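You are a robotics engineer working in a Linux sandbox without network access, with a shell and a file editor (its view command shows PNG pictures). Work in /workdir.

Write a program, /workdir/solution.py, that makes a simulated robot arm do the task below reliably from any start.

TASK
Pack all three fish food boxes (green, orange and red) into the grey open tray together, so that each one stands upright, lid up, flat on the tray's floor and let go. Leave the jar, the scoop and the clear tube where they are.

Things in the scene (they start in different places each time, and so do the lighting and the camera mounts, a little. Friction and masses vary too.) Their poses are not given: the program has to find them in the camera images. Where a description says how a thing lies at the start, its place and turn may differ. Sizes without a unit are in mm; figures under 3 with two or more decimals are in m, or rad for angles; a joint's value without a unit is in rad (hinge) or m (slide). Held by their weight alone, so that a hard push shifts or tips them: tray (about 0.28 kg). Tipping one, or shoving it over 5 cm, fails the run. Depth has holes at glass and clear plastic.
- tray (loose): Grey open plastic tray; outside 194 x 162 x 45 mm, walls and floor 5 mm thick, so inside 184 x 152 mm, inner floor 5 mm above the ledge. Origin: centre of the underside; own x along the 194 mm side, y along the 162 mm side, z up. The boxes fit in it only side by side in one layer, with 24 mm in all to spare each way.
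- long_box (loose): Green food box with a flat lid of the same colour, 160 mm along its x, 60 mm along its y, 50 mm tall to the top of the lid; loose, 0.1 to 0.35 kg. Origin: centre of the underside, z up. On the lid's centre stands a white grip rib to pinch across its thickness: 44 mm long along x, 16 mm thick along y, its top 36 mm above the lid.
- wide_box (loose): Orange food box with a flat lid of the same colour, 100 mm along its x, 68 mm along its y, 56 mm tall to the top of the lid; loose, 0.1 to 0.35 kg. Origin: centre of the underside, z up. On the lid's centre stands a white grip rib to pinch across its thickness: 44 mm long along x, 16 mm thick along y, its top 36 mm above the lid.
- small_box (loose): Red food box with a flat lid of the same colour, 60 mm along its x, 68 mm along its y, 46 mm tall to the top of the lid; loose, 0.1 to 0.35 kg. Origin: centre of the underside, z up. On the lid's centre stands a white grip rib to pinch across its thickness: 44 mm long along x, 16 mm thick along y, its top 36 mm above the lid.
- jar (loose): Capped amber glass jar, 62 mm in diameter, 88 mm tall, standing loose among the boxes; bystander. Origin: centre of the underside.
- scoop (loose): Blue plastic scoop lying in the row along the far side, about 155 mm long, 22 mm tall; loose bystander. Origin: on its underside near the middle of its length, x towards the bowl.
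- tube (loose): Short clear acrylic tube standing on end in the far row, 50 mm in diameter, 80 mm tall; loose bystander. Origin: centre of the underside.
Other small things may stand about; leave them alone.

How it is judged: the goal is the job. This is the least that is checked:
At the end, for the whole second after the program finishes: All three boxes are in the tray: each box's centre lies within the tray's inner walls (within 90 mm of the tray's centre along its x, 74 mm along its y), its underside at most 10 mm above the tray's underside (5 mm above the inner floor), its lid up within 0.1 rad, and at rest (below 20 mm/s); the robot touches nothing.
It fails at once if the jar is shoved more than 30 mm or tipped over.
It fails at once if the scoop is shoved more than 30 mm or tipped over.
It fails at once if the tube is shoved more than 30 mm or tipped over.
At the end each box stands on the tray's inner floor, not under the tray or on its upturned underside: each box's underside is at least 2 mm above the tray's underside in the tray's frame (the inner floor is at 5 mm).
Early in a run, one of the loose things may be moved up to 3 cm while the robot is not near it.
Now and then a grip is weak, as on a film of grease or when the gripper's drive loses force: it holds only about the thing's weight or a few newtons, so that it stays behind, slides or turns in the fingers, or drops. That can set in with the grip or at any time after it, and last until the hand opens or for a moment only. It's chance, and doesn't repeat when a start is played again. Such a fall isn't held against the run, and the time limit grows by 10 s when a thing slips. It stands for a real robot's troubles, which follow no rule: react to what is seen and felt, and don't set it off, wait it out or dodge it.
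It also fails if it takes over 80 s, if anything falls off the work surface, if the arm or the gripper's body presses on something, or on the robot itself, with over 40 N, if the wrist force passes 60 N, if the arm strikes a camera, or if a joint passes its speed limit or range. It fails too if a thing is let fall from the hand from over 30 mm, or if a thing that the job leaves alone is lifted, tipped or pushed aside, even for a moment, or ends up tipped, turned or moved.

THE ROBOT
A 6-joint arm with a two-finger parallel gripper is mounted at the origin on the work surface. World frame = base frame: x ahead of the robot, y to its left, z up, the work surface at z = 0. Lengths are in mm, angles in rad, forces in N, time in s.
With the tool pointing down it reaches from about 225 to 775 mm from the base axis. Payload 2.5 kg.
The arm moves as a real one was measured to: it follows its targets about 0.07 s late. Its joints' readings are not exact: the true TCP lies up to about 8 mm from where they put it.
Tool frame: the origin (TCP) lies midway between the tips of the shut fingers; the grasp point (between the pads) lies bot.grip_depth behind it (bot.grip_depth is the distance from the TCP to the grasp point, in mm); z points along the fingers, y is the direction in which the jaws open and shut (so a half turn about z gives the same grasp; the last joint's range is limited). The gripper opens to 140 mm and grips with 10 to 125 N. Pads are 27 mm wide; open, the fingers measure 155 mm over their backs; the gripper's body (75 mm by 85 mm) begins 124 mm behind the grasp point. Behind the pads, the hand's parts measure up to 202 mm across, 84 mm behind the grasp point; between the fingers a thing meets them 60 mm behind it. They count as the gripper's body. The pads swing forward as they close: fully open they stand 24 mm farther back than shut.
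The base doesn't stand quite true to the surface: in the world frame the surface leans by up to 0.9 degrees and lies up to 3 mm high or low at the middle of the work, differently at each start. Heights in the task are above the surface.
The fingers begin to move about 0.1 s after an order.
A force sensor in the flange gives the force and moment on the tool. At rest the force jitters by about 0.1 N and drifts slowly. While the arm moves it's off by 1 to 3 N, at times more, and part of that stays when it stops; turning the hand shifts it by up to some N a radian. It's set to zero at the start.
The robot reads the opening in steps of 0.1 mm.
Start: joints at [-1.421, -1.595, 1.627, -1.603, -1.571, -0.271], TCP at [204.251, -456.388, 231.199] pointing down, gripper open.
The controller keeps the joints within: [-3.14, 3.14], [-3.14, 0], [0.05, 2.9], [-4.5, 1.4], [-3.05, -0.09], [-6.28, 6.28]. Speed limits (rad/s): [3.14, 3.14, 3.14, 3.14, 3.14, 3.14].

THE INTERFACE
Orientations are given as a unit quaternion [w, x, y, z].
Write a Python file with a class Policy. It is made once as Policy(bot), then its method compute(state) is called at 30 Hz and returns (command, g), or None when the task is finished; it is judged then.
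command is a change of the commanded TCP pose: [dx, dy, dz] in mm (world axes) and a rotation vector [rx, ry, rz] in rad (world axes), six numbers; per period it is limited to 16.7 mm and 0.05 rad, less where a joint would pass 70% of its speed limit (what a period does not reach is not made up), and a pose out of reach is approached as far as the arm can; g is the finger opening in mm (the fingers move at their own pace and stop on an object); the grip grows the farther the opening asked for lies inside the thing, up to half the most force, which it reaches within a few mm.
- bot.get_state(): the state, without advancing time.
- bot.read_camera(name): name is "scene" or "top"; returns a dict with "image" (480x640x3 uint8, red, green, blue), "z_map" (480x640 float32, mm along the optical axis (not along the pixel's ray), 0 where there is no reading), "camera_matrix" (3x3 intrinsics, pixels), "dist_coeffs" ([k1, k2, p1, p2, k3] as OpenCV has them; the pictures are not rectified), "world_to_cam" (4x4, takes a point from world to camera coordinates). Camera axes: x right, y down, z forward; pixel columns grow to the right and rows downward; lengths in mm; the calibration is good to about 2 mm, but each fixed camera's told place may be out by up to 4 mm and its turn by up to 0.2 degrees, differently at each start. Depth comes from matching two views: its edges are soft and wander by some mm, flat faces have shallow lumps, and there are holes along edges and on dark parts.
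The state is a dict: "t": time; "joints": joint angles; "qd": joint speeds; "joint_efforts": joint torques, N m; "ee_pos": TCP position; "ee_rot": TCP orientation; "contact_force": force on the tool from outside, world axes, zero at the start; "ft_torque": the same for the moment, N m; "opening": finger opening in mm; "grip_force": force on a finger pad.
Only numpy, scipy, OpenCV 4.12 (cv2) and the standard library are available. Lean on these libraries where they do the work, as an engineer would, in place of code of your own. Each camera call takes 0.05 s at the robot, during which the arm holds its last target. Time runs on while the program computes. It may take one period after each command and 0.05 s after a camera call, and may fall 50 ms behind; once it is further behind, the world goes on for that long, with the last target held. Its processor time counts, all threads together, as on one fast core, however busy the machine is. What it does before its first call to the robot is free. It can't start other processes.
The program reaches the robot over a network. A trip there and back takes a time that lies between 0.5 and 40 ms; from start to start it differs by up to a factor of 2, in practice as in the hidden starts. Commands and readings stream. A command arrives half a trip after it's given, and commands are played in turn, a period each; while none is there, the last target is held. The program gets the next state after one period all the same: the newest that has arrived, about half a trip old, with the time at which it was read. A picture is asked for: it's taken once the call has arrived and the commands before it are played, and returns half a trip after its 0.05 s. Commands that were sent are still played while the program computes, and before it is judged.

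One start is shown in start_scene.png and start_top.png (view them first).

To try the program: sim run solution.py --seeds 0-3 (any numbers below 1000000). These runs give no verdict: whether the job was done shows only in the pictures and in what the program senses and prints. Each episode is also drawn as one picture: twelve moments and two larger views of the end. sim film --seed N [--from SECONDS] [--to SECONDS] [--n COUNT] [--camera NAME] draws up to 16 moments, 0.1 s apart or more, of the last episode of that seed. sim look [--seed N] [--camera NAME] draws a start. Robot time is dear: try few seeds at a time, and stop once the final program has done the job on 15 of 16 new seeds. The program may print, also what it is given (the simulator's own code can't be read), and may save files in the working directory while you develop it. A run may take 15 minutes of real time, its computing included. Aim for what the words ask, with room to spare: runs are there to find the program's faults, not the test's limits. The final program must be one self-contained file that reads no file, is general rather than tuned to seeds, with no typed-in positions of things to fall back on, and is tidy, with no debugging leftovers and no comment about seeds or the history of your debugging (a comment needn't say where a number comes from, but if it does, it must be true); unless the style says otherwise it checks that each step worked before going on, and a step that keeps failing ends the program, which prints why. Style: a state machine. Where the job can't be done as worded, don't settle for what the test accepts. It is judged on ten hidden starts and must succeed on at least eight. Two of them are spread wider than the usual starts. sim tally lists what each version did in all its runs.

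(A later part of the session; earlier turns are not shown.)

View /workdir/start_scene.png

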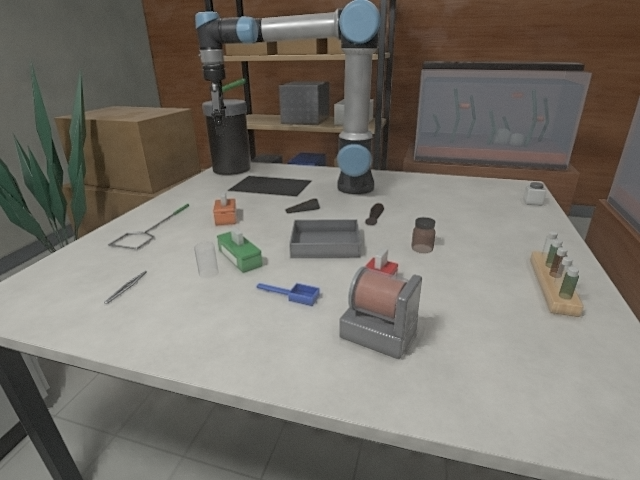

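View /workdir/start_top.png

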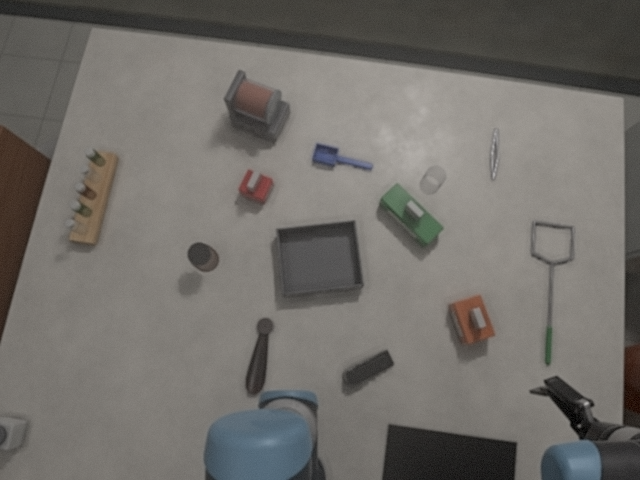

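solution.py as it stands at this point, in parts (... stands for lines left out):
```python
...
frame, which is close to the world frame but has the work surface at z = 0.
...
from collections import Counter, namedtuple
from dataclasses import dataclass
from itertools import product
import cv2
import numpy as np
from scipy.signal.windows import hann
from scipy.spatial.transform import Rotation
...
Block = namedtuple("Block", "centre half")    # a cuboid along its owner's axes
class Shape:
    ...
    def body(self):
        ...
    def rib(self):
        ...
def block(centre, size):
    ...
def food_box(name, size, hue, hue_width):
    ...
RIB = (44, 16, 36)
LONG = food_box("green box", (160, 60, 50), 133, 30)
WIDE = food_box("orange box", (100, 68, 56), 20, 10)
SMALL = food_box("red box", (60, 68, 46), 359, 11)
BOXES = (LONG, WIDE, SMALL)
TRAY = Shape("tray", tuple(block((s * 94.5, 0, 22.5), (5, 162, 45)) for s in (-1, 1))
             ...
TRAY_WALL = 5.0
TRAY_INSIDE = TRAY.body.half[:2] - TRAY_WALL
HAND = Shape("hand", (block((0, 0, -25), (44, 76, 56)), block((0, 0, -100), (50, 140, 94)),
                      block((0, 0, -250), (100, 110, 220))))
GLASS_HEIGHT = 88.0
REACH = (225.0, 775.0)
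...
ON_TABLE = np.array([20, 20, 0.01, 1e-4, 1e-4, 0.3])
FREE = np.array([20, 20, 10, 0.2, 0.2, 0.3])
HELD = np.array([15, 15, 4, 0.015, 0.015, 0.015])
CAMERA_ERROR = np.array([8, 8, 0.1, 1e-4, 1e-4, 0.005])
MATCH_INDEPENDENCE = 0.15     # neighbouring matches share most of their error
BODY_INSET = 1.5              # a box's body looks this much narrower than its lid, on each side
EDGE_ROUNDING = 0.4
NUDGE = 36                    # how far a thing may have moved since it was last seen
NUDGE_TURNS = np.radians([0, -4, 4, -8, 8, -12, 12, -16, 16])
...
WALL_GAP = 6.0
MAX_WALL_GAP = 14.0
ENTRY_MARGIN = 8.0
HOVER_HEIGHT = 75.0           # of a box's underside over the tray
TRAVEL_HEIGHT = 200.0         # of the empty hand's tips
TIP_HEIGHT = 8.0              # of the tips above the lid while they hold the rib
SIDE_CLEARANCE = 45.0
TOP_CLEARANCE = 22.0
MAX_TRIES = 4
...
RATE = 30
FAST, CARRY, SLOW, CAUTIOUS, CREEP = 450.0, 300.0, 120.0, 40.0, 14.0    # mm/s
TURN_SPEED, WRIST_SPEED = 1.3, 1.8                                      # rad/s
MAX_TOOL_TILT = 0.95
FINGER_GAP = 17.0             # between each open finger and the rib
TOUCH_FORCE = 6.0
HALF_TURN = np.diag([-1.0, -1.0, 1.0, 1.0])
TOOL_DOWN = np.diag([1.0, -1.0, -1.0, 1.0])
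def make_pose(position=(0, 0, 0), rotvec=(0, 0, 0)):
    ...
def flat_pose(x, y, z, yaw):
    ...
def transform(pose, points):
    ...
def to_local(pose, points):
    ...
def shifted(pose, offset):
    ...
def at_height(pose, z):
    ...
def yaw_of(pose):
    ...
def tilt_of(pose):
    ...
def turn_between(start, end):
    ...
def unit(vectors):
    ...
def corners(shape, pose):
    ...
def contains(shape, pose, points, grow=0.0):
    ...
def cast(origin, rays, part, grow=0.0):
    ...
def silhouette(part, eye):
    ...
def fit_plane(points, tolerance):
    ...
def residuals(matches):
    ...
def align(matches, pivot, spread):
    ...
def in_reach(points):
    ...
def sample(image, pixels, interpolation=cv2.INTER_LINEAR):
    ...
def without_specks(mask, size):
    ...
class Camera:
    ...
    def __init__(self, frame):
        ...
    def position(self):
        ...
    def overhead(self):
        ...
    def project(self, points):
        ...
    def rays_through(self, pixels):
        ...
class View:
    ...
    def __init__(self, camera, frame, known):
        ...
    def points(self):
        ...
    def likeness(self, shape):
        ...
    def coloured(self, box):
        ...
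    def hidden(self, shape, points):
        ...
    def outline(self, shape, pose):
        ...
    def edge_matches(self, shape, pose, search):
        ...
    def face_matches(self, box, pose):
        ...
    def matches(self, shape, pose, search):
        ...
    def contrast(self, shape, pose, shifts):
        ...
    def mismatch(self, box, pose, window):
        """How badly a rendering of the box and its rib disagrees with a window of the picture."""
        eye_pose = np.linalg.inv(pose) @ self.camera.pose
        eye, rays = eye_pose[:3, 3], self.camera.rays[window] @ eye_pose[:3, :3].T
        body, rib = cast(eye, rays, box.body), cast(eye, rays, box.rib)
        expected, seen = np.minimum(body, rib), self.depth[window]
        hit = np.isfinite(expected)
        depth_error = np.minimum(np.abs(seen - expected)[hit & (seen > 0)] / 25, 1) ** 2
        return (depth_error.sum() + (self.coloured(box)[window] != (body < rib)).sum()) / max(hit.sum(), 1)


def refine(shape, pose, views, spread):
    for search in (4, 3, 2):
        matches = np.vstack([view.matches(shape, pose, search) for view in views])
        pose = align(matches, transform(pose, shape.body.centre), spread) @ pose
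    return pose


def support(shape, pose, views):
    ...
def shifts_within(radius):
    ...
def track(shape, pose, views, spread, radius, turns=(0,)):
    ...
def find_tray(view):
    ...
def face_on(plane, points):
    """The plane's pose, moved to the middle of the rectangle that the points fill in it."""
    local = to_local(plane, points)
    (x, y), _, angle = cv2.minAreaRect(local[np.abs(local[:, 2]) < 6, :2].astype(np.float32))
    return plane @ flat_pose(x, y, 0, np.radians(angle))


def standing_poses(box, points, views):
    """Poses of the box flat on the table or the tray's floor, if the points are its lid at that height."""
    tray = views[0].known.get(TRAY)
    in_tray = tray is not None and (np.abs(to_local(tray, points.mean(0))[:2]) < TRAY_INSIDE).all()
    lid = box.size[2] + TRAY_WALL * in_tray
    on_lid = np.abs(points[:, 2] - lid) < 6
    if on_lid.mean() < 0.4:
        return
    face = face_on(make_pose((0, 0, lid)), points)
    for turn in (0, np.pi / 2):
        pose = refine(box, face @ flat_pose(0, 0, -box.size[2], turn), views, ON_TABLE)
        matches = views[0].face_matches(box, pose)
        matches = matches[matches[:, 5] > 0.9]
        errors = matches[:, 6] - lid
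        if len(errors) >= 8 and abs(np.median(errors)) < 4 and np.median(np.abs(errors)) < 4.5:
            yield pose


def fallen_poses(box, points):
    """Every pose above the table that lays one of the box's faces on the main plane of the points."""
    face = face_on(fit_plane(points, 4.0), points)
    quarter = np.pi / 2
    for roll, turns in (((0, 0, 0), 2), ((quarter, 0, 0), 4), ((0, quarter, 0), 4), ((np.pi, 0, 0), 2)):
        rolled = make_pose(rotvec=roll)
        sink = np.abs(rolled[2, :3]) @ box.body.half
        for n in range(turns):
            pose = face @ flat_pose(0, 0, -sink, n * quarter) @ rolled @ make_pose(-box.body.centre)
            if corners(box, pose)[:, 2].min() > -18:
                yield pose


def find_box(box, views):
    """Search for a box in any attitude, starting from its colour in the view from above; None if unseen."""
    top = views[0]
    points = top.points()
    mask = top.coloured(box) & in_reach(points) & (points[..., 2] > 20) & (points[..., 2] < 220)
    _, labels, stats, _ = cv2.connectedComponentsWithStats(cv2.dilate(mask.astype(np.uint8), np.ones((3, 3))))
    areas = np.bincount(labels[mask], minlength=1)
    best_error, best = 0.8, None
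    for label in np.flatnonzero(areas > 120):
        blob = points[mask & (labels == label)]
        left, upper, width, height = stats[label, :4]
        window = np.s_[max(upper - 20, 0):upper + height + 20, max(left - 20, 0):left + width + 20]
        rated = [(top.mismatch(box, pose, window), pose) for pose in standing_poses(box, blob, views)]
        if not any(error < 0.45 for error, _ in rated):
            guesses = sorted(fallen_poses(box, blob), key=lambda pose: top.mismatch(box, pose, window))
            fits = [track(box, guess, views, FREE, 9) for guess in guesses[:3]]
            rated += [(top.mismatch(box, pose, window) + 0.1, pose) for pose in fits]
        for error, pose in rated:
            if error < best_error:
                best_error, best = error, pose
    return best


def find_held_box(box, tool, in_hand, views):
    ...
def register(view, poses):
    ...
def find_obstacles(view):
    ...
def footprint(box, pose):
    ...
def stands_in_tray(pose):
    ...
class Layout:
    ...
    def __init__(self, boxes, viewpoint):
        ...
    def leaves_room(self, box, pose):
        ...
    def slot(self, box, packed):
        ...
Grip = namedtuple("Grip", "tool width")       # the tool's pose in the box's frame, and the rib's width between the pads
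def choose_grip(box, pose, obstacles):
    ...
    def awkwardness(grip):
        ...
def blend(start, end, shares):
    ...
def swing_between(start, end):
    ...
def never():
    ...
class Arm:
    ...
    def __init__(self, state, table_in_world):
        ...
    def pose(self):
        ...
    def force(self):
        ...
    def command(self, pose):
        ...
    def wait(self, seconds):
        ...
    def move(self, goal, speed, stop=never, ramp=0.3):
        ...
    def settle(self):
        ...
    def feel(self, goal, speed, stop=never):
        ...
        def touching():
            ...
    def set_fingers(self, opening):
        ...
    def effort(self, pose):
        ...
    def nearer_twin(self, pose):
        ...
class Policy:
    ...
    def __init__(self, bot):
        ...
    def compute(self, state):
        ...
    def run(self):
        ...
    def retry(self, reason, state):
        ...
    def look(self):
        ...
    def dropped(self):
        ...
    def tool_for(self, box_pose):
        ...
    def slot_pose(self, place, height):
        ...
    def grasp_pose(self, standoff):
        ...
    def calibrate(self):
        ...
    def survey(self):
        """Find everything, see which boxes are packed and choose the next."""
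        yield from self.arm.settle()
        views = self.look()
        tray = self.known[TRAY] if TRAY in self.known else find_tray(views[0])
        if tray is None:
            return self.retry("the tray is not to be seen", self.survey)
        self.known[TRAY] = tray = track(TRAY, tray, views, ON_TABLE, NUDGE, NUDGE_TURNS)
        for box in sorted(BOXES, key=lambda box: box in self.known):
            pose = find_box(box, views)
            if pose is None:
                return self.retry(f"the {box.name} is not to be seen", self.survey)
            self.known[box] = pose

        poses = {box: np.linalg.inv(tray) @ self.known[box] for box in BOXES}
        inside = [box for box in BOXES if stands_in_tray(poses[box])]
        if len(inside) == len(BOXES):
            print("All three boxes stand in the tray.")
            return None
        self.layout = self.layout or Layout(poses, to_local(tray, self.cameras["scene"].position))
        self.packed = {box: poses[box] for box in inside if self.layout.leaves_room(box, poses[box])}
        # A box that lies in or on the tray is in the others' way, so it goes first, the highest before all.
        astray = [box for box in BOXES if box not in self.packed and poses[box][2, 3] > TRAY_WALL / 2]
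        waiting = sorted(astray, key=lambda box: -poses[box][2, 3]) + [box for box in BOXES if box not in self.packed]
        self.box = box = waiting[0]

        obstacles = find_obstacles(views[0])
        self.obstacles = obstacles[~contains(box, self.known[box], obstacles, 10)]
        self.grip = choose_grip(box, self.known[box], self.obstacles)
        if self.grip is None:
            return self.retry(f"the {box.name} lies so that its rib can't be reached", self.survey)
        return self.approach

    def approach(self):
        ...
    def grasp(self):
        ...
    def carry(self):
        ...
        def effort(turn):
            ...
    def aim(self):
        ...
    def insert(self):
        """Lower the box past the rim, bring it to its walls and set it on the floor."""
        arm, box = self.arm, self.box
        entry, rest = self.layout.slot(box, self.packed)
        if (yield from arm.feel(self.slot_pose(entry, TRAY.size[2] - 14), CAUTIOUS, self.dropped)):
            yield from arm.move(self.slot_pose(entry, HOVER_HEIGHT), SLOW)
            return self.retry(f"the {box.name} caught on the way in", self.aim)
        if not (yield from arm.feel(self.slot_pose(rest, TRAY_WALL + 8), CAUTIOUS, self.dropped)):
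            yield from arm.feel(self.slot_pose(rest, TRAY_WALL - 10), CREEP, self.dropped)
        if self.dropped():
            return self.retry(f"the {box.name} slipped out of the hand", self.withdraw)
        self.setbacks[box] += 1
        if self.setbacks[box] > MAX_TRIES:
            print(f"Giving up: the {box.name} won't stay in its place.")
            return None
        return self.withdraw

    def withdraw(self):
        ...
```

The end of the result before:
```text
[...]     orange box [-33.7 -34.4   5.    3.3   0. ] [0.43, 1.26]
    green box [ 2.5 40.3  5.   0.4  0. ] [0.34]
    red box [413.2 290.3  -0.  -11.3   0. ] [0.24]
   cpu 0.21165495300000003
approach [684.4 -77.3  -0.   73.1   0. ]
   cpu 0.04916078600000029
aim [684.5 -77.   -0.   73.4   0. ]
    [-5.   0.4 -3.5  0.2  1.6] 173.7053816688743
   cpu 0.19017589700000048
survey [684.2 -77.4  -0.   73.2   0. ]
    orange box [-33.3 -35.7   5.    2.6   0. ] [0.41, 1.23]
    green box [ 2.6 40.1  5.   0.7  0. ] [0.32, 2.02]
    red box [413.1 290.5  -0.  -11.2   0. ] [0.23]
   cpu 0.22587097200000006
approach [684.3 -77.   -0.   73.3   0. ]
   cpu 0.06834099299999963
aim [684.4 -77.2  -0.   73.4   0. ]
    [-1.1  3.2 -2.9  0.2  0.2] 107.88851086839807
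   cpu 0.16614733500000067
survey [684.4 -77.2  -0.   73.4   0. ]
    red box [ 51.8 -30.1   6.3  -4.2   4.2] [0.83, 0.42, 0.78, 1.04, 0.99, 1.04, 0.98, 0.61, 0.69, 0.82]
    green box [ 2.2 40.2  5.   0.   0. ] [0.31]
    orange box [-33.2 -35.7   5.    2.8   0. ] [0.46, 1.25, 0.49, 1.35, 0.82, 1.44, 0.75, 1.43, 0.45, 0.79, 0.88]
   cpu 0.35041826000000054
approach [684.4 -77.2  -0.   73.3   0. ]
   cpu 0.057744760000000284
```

```bash
cd /workdir; python3 - <<'E'
s=open('solution.py').read()
a=s.index("        expected, seen = np.minimum(body, rib)");b=s.index("def refine(")
s=s[:a]+'''        expected, seen = np.minimum(body, rib), self.depth[window]
        hit = np.isfinite(expected)
        depth_error = np.where(hit & (seen > 0), np.minimum(np.abs(seen - expected) / 25, 1) ** 2, 0)
        errors = depth_error + (self.coloured(box)[window] != (body < rib))
        hidden = self.hidden(box, transform(pose, eye + rays[hit] * expected[hit, None]))
        misses = errors[~hit].sum() + np.where(hidden, 0.2, errors[hit]).sum()
        return misses / max(hit.sum(), 1)


'''+s[b:]
s=s.replace("        if len(errors) >= 8 and","        DBG(box.name,len(errors),np.percentile(errors,[10,50,90]) if len(errors) else 0)\n        if len(errors) >= 8 and")
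open('solution.py','w').write(s)
E
sed -i 's/^_m=View/S.DBG=lambda *a:L.append(a[1:])\n_m=View/' t7.py; OMP_NUM_THREADS=1 python3 t7.py | grep -v -e cpu -e approach | sed 's/array//g'
```

```text
[ 344.7 -287.4   -0.    14.2    0. ] [(91, ([-3.7, -0.4,  2.4])), 0.24, (20, ([-21.2,  -3.4,  11.7]))] [535.1 382.9   0.   -8.1   0. ] [(32, ([-21.3,  -1.4,   3.7])), (35, ([-1.8,  1.5,  3.6])), 0.29] [ 578.4 -240.9   -0.   -74.6    0. ] [(14, ([-5.9, -0.7,  2.7])), 0.75, (20, ([-2.3,  0. ,  2.8])), 0.23]
[ 496.  -361.7   -0.    60.8    0. ] [(87, ([-3.8, -0.9,  2.1])), 0.27, (22, ([-13.9,  -1.1,   1.6])), 1.88] [ 643.9 -311.2   -0.    75.     0. ] [(36, ([-3.3, -1.2,  1.9])), 0.25, (27, ([-7.6,  1.6, 16.9])), 1.36] [525.9 402.1  -0.   62.    0. ] [(28, ([-3.4,  1. ,  4.1])), 0.2, (7, ([-2.8, -1.4,  1.7]))]
[664.7 269.6   0.   70.8   0. ] [(83, ([-3.2,  0.4,  3. ])), 0.33, (26, ([-11. ,  -0.3,   2.4])), 1.75] [ 394.6 -387.2   -0.   -54.7    0. ] [(15, ([-14.7,  -3.2,  -0.1])), 1.08, (47, ([-4.6, -0.6,  2. ])), 0.19] [ 662.3 -227.    -0.    -6.7    0. ] [(7, ([0.1, 2.8, 6.3])), (21, ([-3.1,  0.9,  3.4])), 0.24]
[474.  245.1   0.   21.3   0. ] [(83, ([-2.3,  0.1,  3.5])), 0.27, (8, ([-3.5, -0.5,  2.4])), 1.9] [ 368.1 -203.7   -0.    73.8    0. ] [(51, ([-6.6, -2.7,  0.6])), 0.22, (29, ([-9.5, -1.4,  1.2])), 1.25] [689.7 212.4  -4.4 -83.7   2.3] [(15, ([-2.5,  0.6,  6.3])), 0.7, (7, ([-0.6,  2.5,  4.8])), 0.69, 0.31, 0.92, 0.89, 0.95, 0.88, 0.24, 0.81, 0.84]
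[620.8 268.2  -0.  -48.1   0. ] [(19, ([-14.7,  -3. ,  13.1])), (92, ([-3.9, -0.5,  2.4])), 0.28] [408.4 263.9   0.  -58.4   0. ] [(28, ([-3.3, -0.1,  3.8])), 1.31, (44, ([-3. ,  0.2,  3.7])), 0.22] [ 389.1 -176.7    0.   -56.1    0. ] [(19, ([-3.9,  1.6, 11.6])), 0.9, (28, ([-1.5,  0.2,  2.9])), 0.22]
[ 549.7 -340.8   -0.   -11.6    0. ] [(12, ([-12.3,   1.5,   3. ])), 1.85, (83, ([-3.7, -0.7,  1.8])), 0.32] [606.7 324.   -0.   42.    0. ] [(56, ([-3.4, -0.7,  2.8])), 0.26, (23, ([-8.2, -3.2,  1.6])), 1.11] [422.2 396.2  -0.   85.5   0. ] [(21, ([-2.2,  0.1,  3.5])), 0.2, (7, ([-2.3,  0.1,  2.3]))]
[518.5 216.6  -0.   -0.7   0. ] [(11, ([-14.3,  -4.2,   0.5])), (86, ([-4. , -0.6,  2.3])), 0.32] [ 615.3 -226.4   -0.   -68.9    0. ] [(23, ([-13.5,  -3.8,   0.5])), 0.99, (39, ([-4.2, -0.8,  1.5])), 0.24] [ 429.6 -395.2   -0.   -76.4    0. ] [(7, ([-7.5, -0.6,  1.7])), (28, ([-3.4, -1.1,  2.4])), 0.24]
[453.9 399.4  -0.  -16.7   0. ] [(18, ([-16.2,  -1.5,   2.3])), 2.03, (92, ([-4.6, -0.9,  2.2])), 0.29] [ 453.1 -214.     0.   -76.4    0. ] [(30, ([-1.7,  1.4,  3.7])), 1.12, (46, ([-1.8,  0.8,  3.6])), 0.26] [ 591.6 -369.8   -0.   -64.6    0. ] [(7, ([-0.2,  3.1,  4.1])), (20, ([-5. , -2.4,  2.2])), 0.26]
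survey [676.1 -88.3  -0.   73.6   0. ]
    green box [-313.1   95.3    0.   -12.9    0. ] [(86, ([-3.7, -1.3,  1.4])), 0.27, (14, ([-18.6,  -2.8,   2.4])), 1.84]
    orange box [-223.   -32.     0.     0.9    0. ] [(35, ([-2.3, -0.7,  3.5])), 0.25, (35, ([-3.2, -0.3,  3.9])), 1.2]
    red box [427.9 282.9  -0.  -11.6   0. ] [(28, ([-3.4,  0.4,  3. ])), 0.22, (7, ([-1.1, -0.2,  3.5]))]
aim [684.6 -76.8  -0.   73.2   0. ]
    [-2.5 -0.8 -1.8  0.1  0.1] 221.5119872468986
survey [684.5 -76.2  -0.   73.8   0. ]
    green box [ 1.9 39.8  5.   0.   0. ] [(92, ([-2.6, -0.2,  2.7])), 0.18, (30, ([-15.1,  -2.3,   1.4])), 1.95]
    orange box [-237.   -26.5    0.     0.5    0. ] [(35, ([-3.8, -0.7,  2.2])), 0.25, (35, ([-7.7, -1.8,  2.1])), 1.21]
    red box [415.3 285.6  -0.  -11.6   0. ] [(28, ([-1.3,  0.7,  3.9])), 0.22, (7, ([-1.7, -1. ,  1.2]))]
aim [684.3 -77.   -0.   73.4   0. ]
    [-3.6 -1.8 -1.5 -0.3  0.2] 184.01479418799985
survey [684.2 -77.4  -0.   73.2   0. ]
    orange box [-33.7 -34.4   5.    3.3   0. ] [(40, ([-3.4,  0.4,  4.6])), 0.27, (33, ([-3.6, -1.3,  3.8])), 1.11]
    green box [ 2.5 40.3  5.   0.4  0. ] [(92, ([-2.8, -0.5,  2.1])), 0.21, (15, ([-17. ,  -6.4,   1.9]))]
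    red box [413.2 290.3  -0.  -11.3   0. ] [(28, ([-4. , -0.1,  3.4])), 0.24, (7, ([-4.4, -1.2,  0.8]))]
aim [684.5 -77.   -0.   73.4   0. ]
    [-5.   0.4 -3.5  0.2  1.6] 173.7053816688743
survey [684.2 -77.4  -0.   73.2   0. ]
    orange box [-33.3 -35.7   5.    2.6   0. ] [(40, ([-2.6, -0.7,  2.3])), 0.26, (31, ([-4.2, -0.5,  2.7])), 1.1]
    green box [ 2.6 40.1  5.   0.7  0. ] [(92, ([-4.2, -0.9,  1.9])), 0.19, (15, ([-4.9, -1.9,  3.9])), 1.97]
    red box [413.1 290.5  -0.  -11.2   0. ] [(28, ([-1.8,  0.1,  2.4])), 0.23, (7, ([-2.4,  0.1,  2.3]))]
aim [684.4 -77.2  -0.   73.4   0. ]
    [-1.1  3.2 -2.9  0.2  0.2] 107.88851086839807
survey [684.4 -77.2  -0.   73.4   0. ]
    red box [ 51.8 -30.1   6.3  -4.2   4.2] [(7, ([-5.7, -3.8,  0.4])), (15, ([-2.1,  2.2,  7. ])), 0.67, 0.27, 0.68, 0.83, 0.9, 0.8, 0.92, 0.39, 0.69, 0.81]
    green box [ 2.2 40.2  5.   0.   0. ] [(92, ([-4. , -0.8,  1.8])), 0.18, (28, ([-15.8,  -4. ,   0. ]))]
    orange box [-33.2 -35.7   5.    2.8   0. ] [(40, ([-3.1, -0.8,  3. ])), 0.31, (31, ([-4.9, -1.6,  1. ])), 1.14]
```

```bash
cd /workdir; python3 - <<'E'
s=open('solution.py').read()
a=s.index("def standing_poses(");b=s.index("def fallen_poses(")
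s=s[:a]+'''def standing_poses(box, points, views):
    """Poses of the box flat on the table or the tray's floor, if the points show its lid at that height."""
    tray = views[0].known.get(TRAY)
    in_tray = tray is not None and (np.abs(to_local(tray, points.mean(0))[:2]) < TRAY_INSIDE).all()
    lid = box.size[2] + TRAY_WALL * in_tray
    if np.mean(np.abs(points[:, 2] - lid) < 6) < 0.4:
        return
    face = face_on(make_pose((0, 0, lid)), points)
    for turn in (0, np.pi / 2):
        pose = track(box, face @ flat_pose(0, 0, -box.size[2], turn), views, ON_TABLE, 12, NUDGE_TURNS[:7])
        local = to_local(pose, points)
        on_lid = (np.abs(local[:, :2]) < box.body.half[:2] - 5).all(1)
        on_lid &= (np.abs(local[:, :2]) > box.rib.half[:2] + 5).any(1)
        errors = local[on_lid, 2] - box.size[2]
        DBG(box.name,len(errors),np.array([np.median(errors),np.median(np.abs(errors))]))
        if len(errors) > 40 and abs(np.median(errors)) < 4 and np.median(np.abs(errors)) < 4.5:
            yield pose


'''+s[b:]
open('solution.py','w').write(s)
E
OMP_NUM_THREADS=1 python3 t7.py | grep -v -e approach | sed 's/array//g'
```

```text
[ 345.  -287.3   -0.    14.2    0. ] [(1085, ([-0.5,  1.7])), 0.24, (271, ([-1.1,  3. ])), 2.11] [535.1 383.    0.   -7.9   0. ] [(376, ([-0.,  3.])), 1.24, (567, ([0.6, 2. ])), 0.29] [ 578.4 -240.7   -0.   -75.1    0. ] [(241, ([-0.8,  3.3])), 0.75, (237, ([-0.,  2.])), 0.24]
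[ 496.  -361.7   -0.    60.8    0. ] [(967, ([-0.6,  1.6])), 0.27, (298, ([-1.6,  2.1])), 1.87] [ 643.9 -311.3   -0.    74.9    0. ] [(534, ([-0.3,  1.9])), 0.25, (315, ([-0.1,  2. ])), 1.15] [525.8 402.1  -0.   61.9   0. ] [(272, ([0.1, 1.8])), 0.2, (221, ([-0.8,  2.2])), 0.7]
[664.7 269.6   0.   70.8   0. ] [(894, ([0.3, 1.9])), 0.33, (282, ([0.2, 2.3])), 1.74] [ 394.6 -387.2   -0.   -54.7    0. ] [(418, ([0.1, 3.1])), 1.16, (625, ([-0.7,  2.1])), 0.19] [ 662.3 -227.1   -0.    -6.5    0. ] [(219, ([-1.1,  4. ])), 0.74, (221, ([1.4, 2.1])), 0.24]
[474.  245.1   0.   21.3   0. ] [(1042, ([0.3, 1.8])), 0.27, (264, ([-0.2,  3.1])), 1.89] [ 368.1 -203.8   -0.    73.8    0. ] [(662, ([-1.4,  2.1])), 0.22, (391, ([-1.3,  2.6])), 1.33] [688.9 210.2  -0.  -83.2   0. ] [(153, ([-0.6,  2.5])), 0.7, (161, ([1.1, 2. ])), 0.25]
[620.8 268.2  -0.  -48.1   0. ] [(248, ([-2.6,  2.9])), 1.94, (817, ([-0.8,  1.8])), 0.28] [408.5 263.9   0.  -58.4   0. ] [(360, ([0.3, 2.3])), 1.35, (611, ([0.5, 1.8])), 0.22] [ 388.3 -175.4    0.   -55.7    0. ] [(244, ([0.1, 3.2])), 0.88, (281, ([0.3, 1.6])), 0.2]
[ 549.7 -340.8   -0.   -11.6    0. ] [(287, ([-1. ,  2.8])), 1.76, (914, ([-1. ,  1.9])), 0.32] [606.6 324.1  -0.   41.9   0. ] [(588, ([-0.5,  2. ])), 0.26, (364, ([-0.6,  2.5])), 1.11] [422.1 396.2  -0.   85.4   0. ] [(291, ([-0.1,  1.6])), 0.19, (252, ([0.3, 3.1])), 0.71]
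[518.5 216.6  -0.   -0.7   0. ] [(242, ([-1.5,  2.4])), 1.83, (1011, ([-1.3,  2. ])), 0.32] [ 615.4 -226.5   -0.   -69.1    0. ] [(333, ([0.2, 2.9])), 1.33, (587, ([-0.3,  2.1])), 0.24] [ 429.6 -395.2   -0.   -76.3    0. ] [(188, ([1.3, 3. ])), 0.76, (288, ([-1.1,  2.3])), 0.24]
[453.9 399.4  -0.  -16.6   0. ] [(291, ([0.1, 2. ])), 1.93, (979, ([-1.1,  1.9])), 0.29] [ 453.  -213.9    0.   -76.1    0. ] [(380, ([0.9, 2.4])), 1.34, (676, ([0.9, 1.9])), 0.26] [ 591.5 -369.8   -0.   -64.7    0. ] [(255, ([-0.9,  3.6])), 0.74, (241, ([-1.5,  2.5])), 0.26]
survey [676.1 -88.3  -0.   73.6   0. ]
    green box [-313.1   95.3    0.   -12.9    0. ] [(976, ([-1.2,  1.8])), 0.27, (280, ([-1. ,  1.9])), 1.74]
    orange box [-223.  -32.    0.    1.    0.] [(535, ([0.6, 2.1])), 0.25, (386, ([-0.3,  2.5])), 1.13]
    red box [427.9 282.9  -0.  -11.6   0. ] [(271, ([-0.2,  1.5])), 0.22, (236, ([-0.9,  3. ])), 0.73]
   cpu 0.3519724080000004
   cpu 0.07589497499999975
aim [684.6 -76.8  -0.   73.2   0. ]
    [-2.5 -0.8 -1.8  0.1  0.1] 221.5119872468986
   cpu 0.1821310839999999
survey [684.5 -76.2  -0.   73.8   0. ]
    green box [ 1.8 39.8  5.  -0.1  0. ] [(902, ([-0.3,  1.6])), 0.18, (308, ([-1.1,  2.1])), 1.9]
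    orange box [-237.   -26.5    0.     0.5    0. ] [(549, ([-0.7,  2.1])), 0.25, (325, ([-1. ,  3.2])), 1.42]
    red box [415.3 285.6  -0.  -11.6   0. ] [(266, ([-0. ,  1.7])), 0.22, (228, ([-0.3,  2.3])), 0.72]
   cpu 0.3410047589999996
   cpu 0.06579850199999981
aim [684.3 -77.   -0.   73.4   0. ]
    [-3.6 -1.8 -1.5 -0.3  0.2] 184.01479418799985
   cpu 0.1787211860000002
survey [684.2 -77.4  -0.   73.2   0. ]
    orange box [-33.5 -34.4   5.    3.    0. ] [(518, ([-0. ,  2.4])), 0.27, (373, ([-2.1,  3. ])), 1.12]
    green box [ 2.6 40.3  5.   0.5  0. ] [(916, ([-1.1,  1.9])), 0.21, (225, ([-2.1,  3. ])), 1.95]
    red box [413.2 290.2  -0.  -11.4   0. ] [(272, ([-0.5,  1.6])), 0.23, (232, ([-1.2,  2.9])), 0.72]
   cpu 0.29799719099999944
   cpu 0.04274619099999999
aim [684.5 -77.   -0.   73.4   0. ]
    [-5.   0.4 -3.5  0.2  1.6] 173.7053816688743
   cpu 0.17631841299999973
survey [684.2 -77.4  -0.   73.2   0. ]
    orange box [-33.2 -35.7   5.    2.7   0. ] [(537, ([-0.5,  2. ])), 0.26, (384, ([-1.6,  2.3])), 1.09]
    green box [ 2.6 40.1  5.   0.6  0. ] [(915, ([-1.1,  2. ])), 0.18, (297, ([-1.7,  2.5])), 1.8]
    red box [413.1 290.5  -0.  -11.1   0. ] [(275, ([-0.6,  1.5])), 0.23, (224, ([-1.7,  2.9])), 0.71]
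   cpu 0.3195766320000004
   cpu 0.06328386900000016
aim [684.4 -77.2  -0.   73.4   0. ]
    [-1.1  3.2 -2.9  0.2  0.2] 107.88851086839807
   cpu 0.15553331400000037
survey [684.4 -77.2  -0.   73.4   0. ]
    red box [ 56.5 -31.    5.  -11.5   0. ] [(193, ([-0.2,  3. ])), 0.37, (188, ([-0.4,  3.7])), 0.76]
    green box [ 2.3 40.2  5.  -0.   0. ] [(918, ([-1.3,  1.9])), 0.18, (320, ([-3. ,  3.4])), 1.25]
    orange box [-33.4 -35.6   5.    2.4   0. ] [(525, ([-0.4,  2.3])), 0.31, (325, ([-0.7,  2.9])), 1.2]
   cpu 0.3251985140000002
   cpu 0.049237087000000734
```

```bash
cd /workdir; cat > ov.py <<'E'
from solution import *
def crop(v,fr,s,p,k=7,r=40):
    c=v.camera.project(transform(p,s.body.centre[None]))[0][0].round().astype(int);o=[]
    for src in(fr['image'][:,:,::-1].copy(),cv2.cvtColor(np.clip(v.likeness(s)*200,0,255).astype(np.uint8),cv2.COLOR_GRAY2BGR)):
        im=cv2.resize(cv2.getRectSubPix(src,(2*r+1,2*r+1),(float(c[0]),float(c[1]))),None,fx=k,fy=k,interpolation=cv2.INTER_CUBIC)
        for q in v.outline(s,p)[2]: cv2.circle(im,tuple(((q-c+r+.5)*k-.5).round().astype(int).tolist()),2,(0,255,255),-1)
        o.append(im)
    return np.hstack(o)
E
cat >> t7.py <<'E'
    if a['st']=='survey':
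        from ov import crop
        cv2.imwrite('pics/z.png',np.vstack([np.hstack([crop(v,f['frame'],x,K[x],6) for v,f in zip(V,(a,b))]) for x in(SMALL,WIDE)]))
E
python3 t7.py >/dev/null
```

View /workdir/pics/z.png

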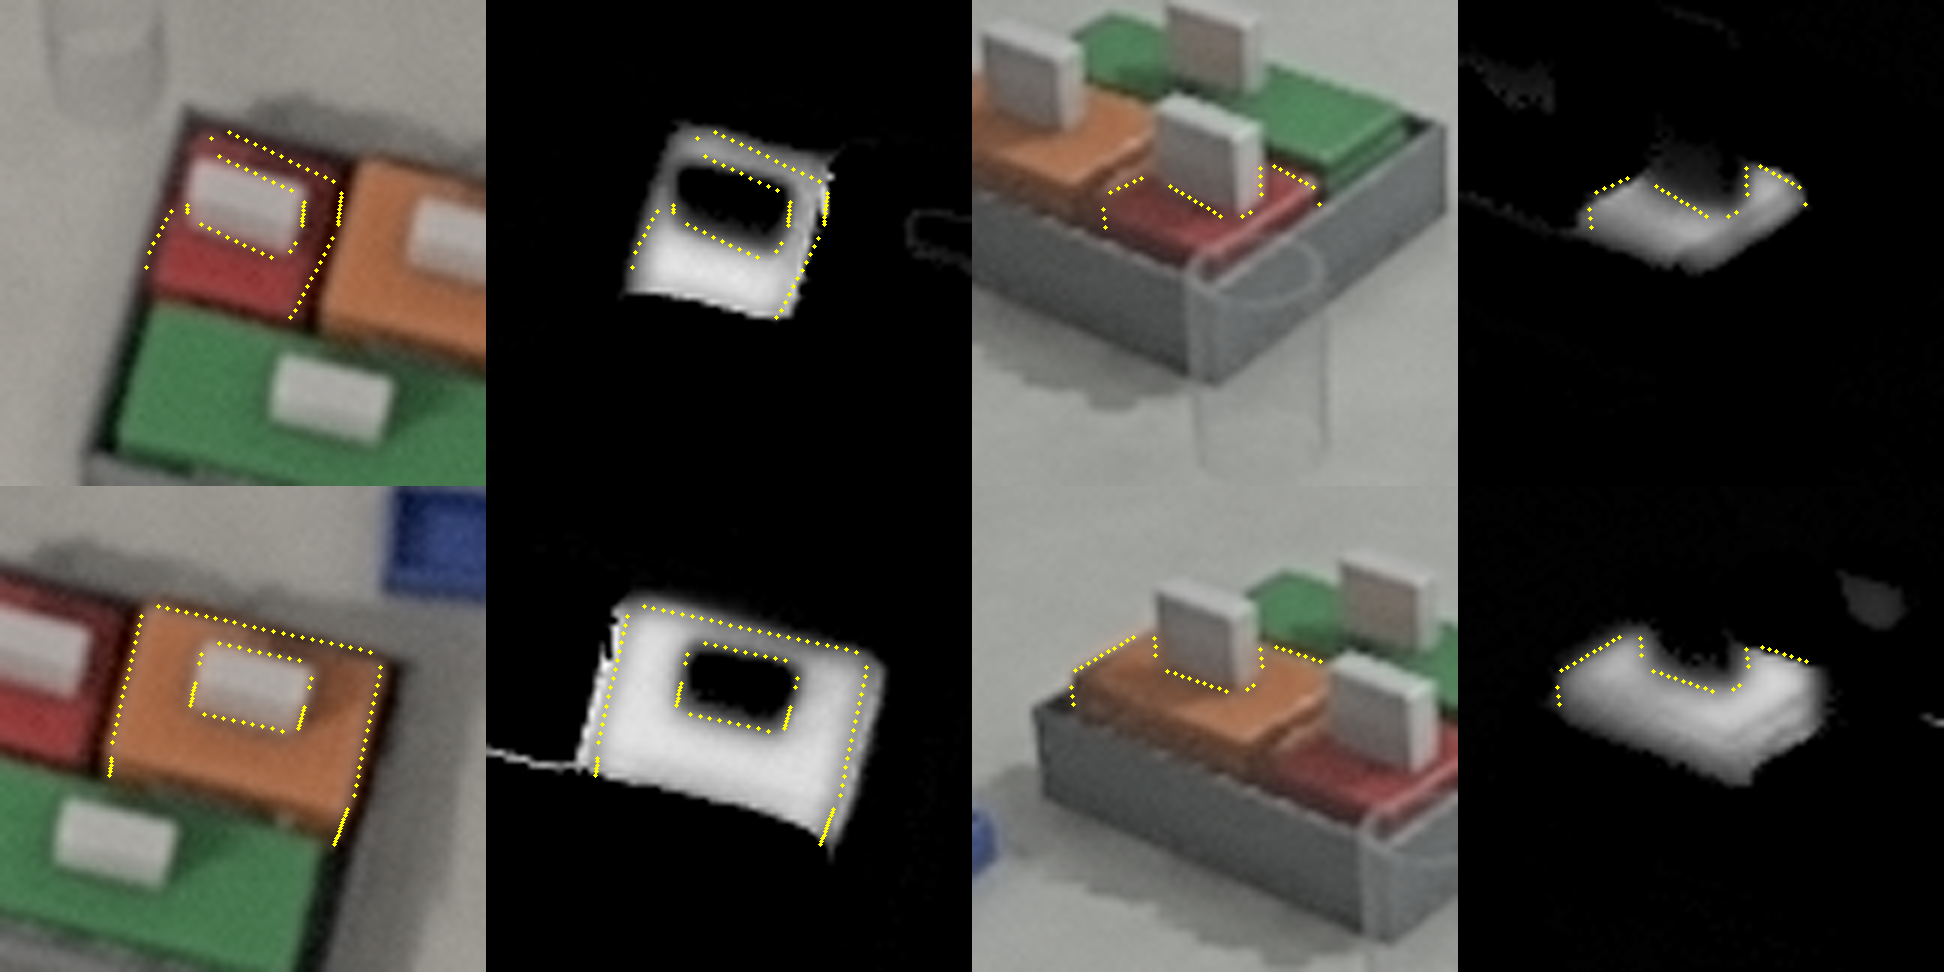

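```bash
cd /workdir; python3 - <<'E'
s=open('solution.py').read()
s=s.replace('''    for turn in (0, np.pi / 2):
        pose = track(box, face @ flat_pose(0, 0, -box.size[2], turn), views, ON_TABLE, 12, NUDGE_TURNS[:7])
''','''    guesses = [face @ flat_pose(0, 0, -box.size[2], turn) for turn in (0, np.pi / 2)]
    poses = [track(box, guess, views, ON_TABLE, 12, NUDGE_TURNS[:7]) for guess in guesses]
    last = views[0].known.get(box)
    if last is not None:
        poses.append(refine(box, flat_pose(*last[:2, 3], lid - box.size[2], yaw_of(last)), views, ON_TABLE))
    for pose in poses:
''')
s=s.replace("mask = top.coloured(box) & in_reach(points)","mask = (without_specks(top.coloured(box), 3) > 0) & in_reach(points)").replace(" & (points[..., 2] > 20) & (points[..., 2] < 220)"," & (np.abs(points[..., 2] - 120) < 100)")
s=s.replace('''        self.setbacks[box] += 1
''','''        self.known[box] = arm.pose @ self.in_hand
        self.setbacks[box] += 1
''')
s=s.replace("        for box in sorted(BOXES, key=lambda box: box in self.known):\n","        for box in sorted(BOXES, key=lambda box: box is not self.box):\n")
s=s.replace("    guesses = [face @","    DBG(0,np.degrees(yaw_of(face)).round())\n    guesses = [face @")
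open('solution.py','w').write(s)
E
OMP_NUM_THREADS=1 python3 t7.py | tail -5| sed 's/array//g'
cat > t8.py <<'E'
exec(open('t7.py').read())
x=SMALL;T=K[TRAY]
for yaw in(-12,-6,0,6):
    p=T@flat_pose(55,-33,5,np.radians(yaw))
    for vs in(V,V[:1],V[1:]):
        q=refine(x,p,vs,ON_TABLE);print(yaw,desc(np.linalg.inv(T)@q),round(support(x,q,V)),V[0].mismatch(x,q,np.s_[120:200,300:400]).round(2),end=' | ')
    print()
E
python3 t8.py | tail -4
```

```text
    green box [ 2.2 40.2  5.  -0.1  0. ] [(np.float64(75.0),), (916, ([-1.3,  1.9])), 0.18, (316, ([-3. ,  3.4])), 1.25, (916, ([-1.3,  1.9])), 0.18]
    orange box [-33.4 -35.6   5.    2.4   0. ] [(np.float64(73.0),), (525, ([-0.4,  2.3])), 0.3, (325, ([-0.7,  2.9])), 1.19, (525, ([-0.4,  2.3])), 0.31]
   cpu 0.3756203230000006
approach [684.4 -77.2  -0.   73.3   0. ]
   cpu 0.05623365200000041
-12 [ 56.8 -30.9   5.   -8.3   0. ] 63 0.33 | -12 [ 57.1 -33.    5.  -16.2   0. ] 61 0.32 | -12 [ 53.8 -29.7   5.   -2.5   0. ] 55 0.42 | 
-6 [ 56.8 -31.1   5.   -8.3   0. ] 62 0.32 | -6 [ 57.1 -33.1   5.  -14.7   0. ] 61 0.31 | -6 [ 54.  -29.9   5.   -2.2   0. ] 56 0.42 | 
0 [ 56.7 -31.3   5.   -6.8   0. ] 69 0.3 | 0 [ 57.1 -32.8   5.  -15.4   0. ] 61 0.32 | 0 [ 53.7 -29.9   5.   -1.9   0. ] 56 0.42 | 
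6 [ 56.4 -31.5   5.   -3.4   0. ] 69 0.31 | 6 [ 56.6 -31.8   5.   -1.4   0. ] 70 0.29 | 6 [ 53.8 -29.9   5.   -2.1   0. ] 56 0.42 |
```

```bash
cd /workdir; sed -i '/DBG(/d' solution.py; cat solution.py devtail.py > dev.py; sim run dev.py --seeds 1-4
```

```text
seed 1: ran (46.33 s, 1.89 s of it while the program computed)
  peaks (forces smoothed over 0.04 s; joint_speed as a share of its limit): {'wrist_N': 10.77, 'joint_speed': 0.54}
  printed:
    id 472740
    0.6 survey T[572.5  58.7  -0.  -74.3   0. ] g[206.   44.8   0.  -84.5   0. ] o[-196.8  267.5    0.   -31.2    0. ] r[ 114.4 -152.9   -0.    -9.9    0. ]
    10.0 aim corr [-3.6 10.6 -3.1  1.5 -0.9] tray [-1.7  0.3  0.8]
    13.0 insert at [ 0.1 39.7  2.4  0.   0. ]
    15.9 survey T[571.2  58.1  -0.  -73.6   0. ] g[ 1.2 39.3  5.  -0.5  0. ] o[-193.8  268.3    0.   -32.2    0. ] r[ 112.8 -155.7   -0.   -10.7    0. ]
    23.8 aim corr [ 0.6  1.5 -2.6  0.8 -0.1] tray [0.6 0.5 0.3]
    26.8 insert at [-36.1 -33.8   2.9   0.    0. ]
    29.9 survey T[570.9  58.6  -0.  -73.2   0. ] g[ 1.9 39.7  5.  -0.5  0. ] o[-35.2 -35.9   5.    2.3   0. ] r[ 110.9 -156.7    0.   -11.6    0. ]
    38.4 aim corr [-0.7  0.  -1.7  0.3 -0.1] tray [ 0.1  2.4 -1.9]
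    41.3 insert at [ 54.  -33.9   2.7   0.    0.1]
    All three boxes stand in the tray.
    44.7 survey T[571.1  58.9  -0.  -73.6   0. ] g[-0.1 40.2  5.  -0.8  0. ] o[-35.  -36.    5.    4.1   0. ] r[ 54.8 -36.3   5.    1.1   0. ]
seed 2: ran (49.68 s, 2.17 s of it while the program computed)
  peaks (forces smoothed over 0.04 s; joint_speed as a share of its limit): {'wrist_N': 13.54, 'joint_speed': 0.5}
  printed:
    id 331570
    0.5 survey T[ 485.9 -100.2   -0.    76.1    0. ] g[401.6 -84.9  -0.   -5.3   0. ] o[-300.3   19.4    0.    49.4    0. ] r[ -80.6 -200.7   -0.   -82.9    0. ]
    10.1 aim corr [-1.4 -0.7 -0.4 -0.2 -0.3] tray [-0.5  0.1 -0.1]
    13.1 insert at [-0.  39.8  3.5  0.   0. ]
    15.6 survey T[ 485.1 -100.4   -0.    76.3    0. ] g[ 3.2 38.   5.   0.7  0. ] o[-271.3   16.8    0.    49.     0. ] r[ -80.7 -201.2    0.   -83.3    0. ]
    Trying again: the orange box slipped out of the hand.
    19.9 carry open 6.5 gf 0 F [-1.4  0.3 -1.4]
    21.9 survey T[ 485.1 -100.4   -0.    76.3    0. ] g[ 3.3 37.7  5.   0.3  0. ] o[-265.7   12.8    0.    49.8    0. ] r[ -80.8 -201.2    0.   -83.3    0. ]
    29.0 aim corr [-1.5  2.4 -1.6  0.5 -1.2] tray [ 0.1 -0.2  0.1]
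    31.5 insert at [-36.  -34.8   9.5   0.    0.1]
    34.0 survey T[ 485.  -100.7   -0.    76.3    0. ] g[ 4.5 38.8  5.   0.7  0. ] o[-31.5 -40.7   5.    0.9   0. ] r[ -80.2 -201.2    0.   -83.7    0. ]
    42.3 aim corr [-0.8  3.1 -1.8  0.1 -0.3] tray [ 0.3 -0.  -0. ]
    45.3 insert at [ 55.6 -34.4   2.1  -0.    0.1]
    All three boxes stand in the tray.
    48.0 survey T[ 485.1 -100.7   -0.    76.3    0. ] g[ 4.8 38.8  5.   0.6  0. ] o[-31.1 -41.1   5.    0.1   0. ] r[ 61.1 -41.2   5.    2.6   0. ]
seed 3: ran (45.62 s, 2.1 s of it while the program computed)
  peaks (forces smoothed over 0.04 s; joint_speed as a share of its limit): {'wrist_N': 10.6, 'joint_speed': 0.36}
  printed:
    id 325790
    0.5 survey T[576.4   4.4  -0.  -87.7   0. ] g[-282.9  244.     0.   -78.     0. ] o[380.5  25.2   0.   79.5   0. ] r[-246.     7.6    0.    12.9    0. ]
    8.5 aim corr [-0.1  0.4 -2.6  0.7 -0.6] tray [-0.8  0.2 -0. ]
    11.5 insert at [-0.1 39.8  3.4  0.   0. ]
    14.4 survey T[574.8   4.3  -0.  -87.7   0. ] g[ 1.1 39.3  5.   0.3  0. ] o[380.4  24.    0.   78.8   0. ] r[-246.     5.8    0.    12.9    0. ]
    24.0 aim corr [-1.5 -1.1 -0.1 -0.2 -0.4] tray [0.5 0.8 0.8]
    26.9 insert at [ 35.9 -33.8   3.9  -0.    0. ]
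    30.1 survey T[574.9   4.5  -0.  -87.8   0. ] g[ 1.1 39.5  5.   0.6  0. ] o[ 37.9 -36.3   5.    1.1   0. ] r[-246.2    5.5    0.    12.8    0. ]
    38.5 aim corr [-4.4 -1.4 -0.1  0.8 -5.7] tray [0.4 0.2 0.4]
    41.0 insert at [-52.5 -33.9   8.4  -0.    0. ]
    All three boxes stand in the tray.
    43.9 survey T[575.1   4.7  -0.  -87.3   0. ] g[ 1.3 39.7  5.  -0.   0. ] o[ 37.6 -36.7   5.    1.3   0. ] r[-50.2 -36.3   5.   -0.2   0. ]
seed 4: ran (46.32 s, 2.19 s of it while the program computed)
  peaks (forces smoothed over 0.04 s; joint_speed as a share of its limit): {'wrist_N': 8.96, 'joint_speed': 0.44}
  printed:
    id 637154
    0.5 survey T[569.3  58.8  -0.   75.8   0. ] g[215.8   1.3  -0.   56.4   0. ] o[159.5 206.2   0.   46.5   0. ] r[-271.4  118.1    0.    49.1    0. ]
    9.9 aim corr [-4.9 -1.9 -1.  -0.8 -1.1] tray [-1.2  0.  -0.1]
    12.3 insert at [ 0.2 39.8  9.8  0.   0. ]
    15.4 survey T[568.   59.   -0.   75.7   0. ] g[ 2.3 38.3  5.   1.3  0. ] o[159.1 205.    0.   46.3   0. ] r[-271.3  116.3    0.    49.2    0. ]
    24.8 aim corr [-4.4 -1.4 -3.5  0.6 -0.1] tray [ 0.1 -0.1  0.3]
    27.8 insert at [ 35.9 -34.8   2.8  -0.    0. ]
    31.1 survey T[567.9  59.1  -0.   75.6   0. ] g[ 2.  38.6  5.   1.   0. ] o[ 37.7 -36.2   5.   -2.7   0. ] r[-271.5  115.8    0.    49.7    0. ]
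    38.7 aim corr [-4.5  0.1 -2.6  0.4 -0.3] tray [-0.1 -0.6  0.4]
    41.6 insert at [-52.9 -34.4   3.7   0.    0. ]
    All three boxes stand in the tray.
    44.6 survey T[567.9  58.7  -0.   75.7   0. ] g[ 2.7 38.3  5.   1.7  0. ] o[ 38.1 -36.4   5.   -3.9   0. ] r[-54.2 -36.2   5.   -3.6   0. ]
seed 1 drawn, picture: /workdir/pics/film_14_1.png
seed 2 drawn, picture: /workdir/pics/film_14_2.png
seed 3 drawn, picture: /workdir/pics/film_14_3.png
seed 4 drawn, picture: /workdir/pics/film_14_4.png
4 run
```

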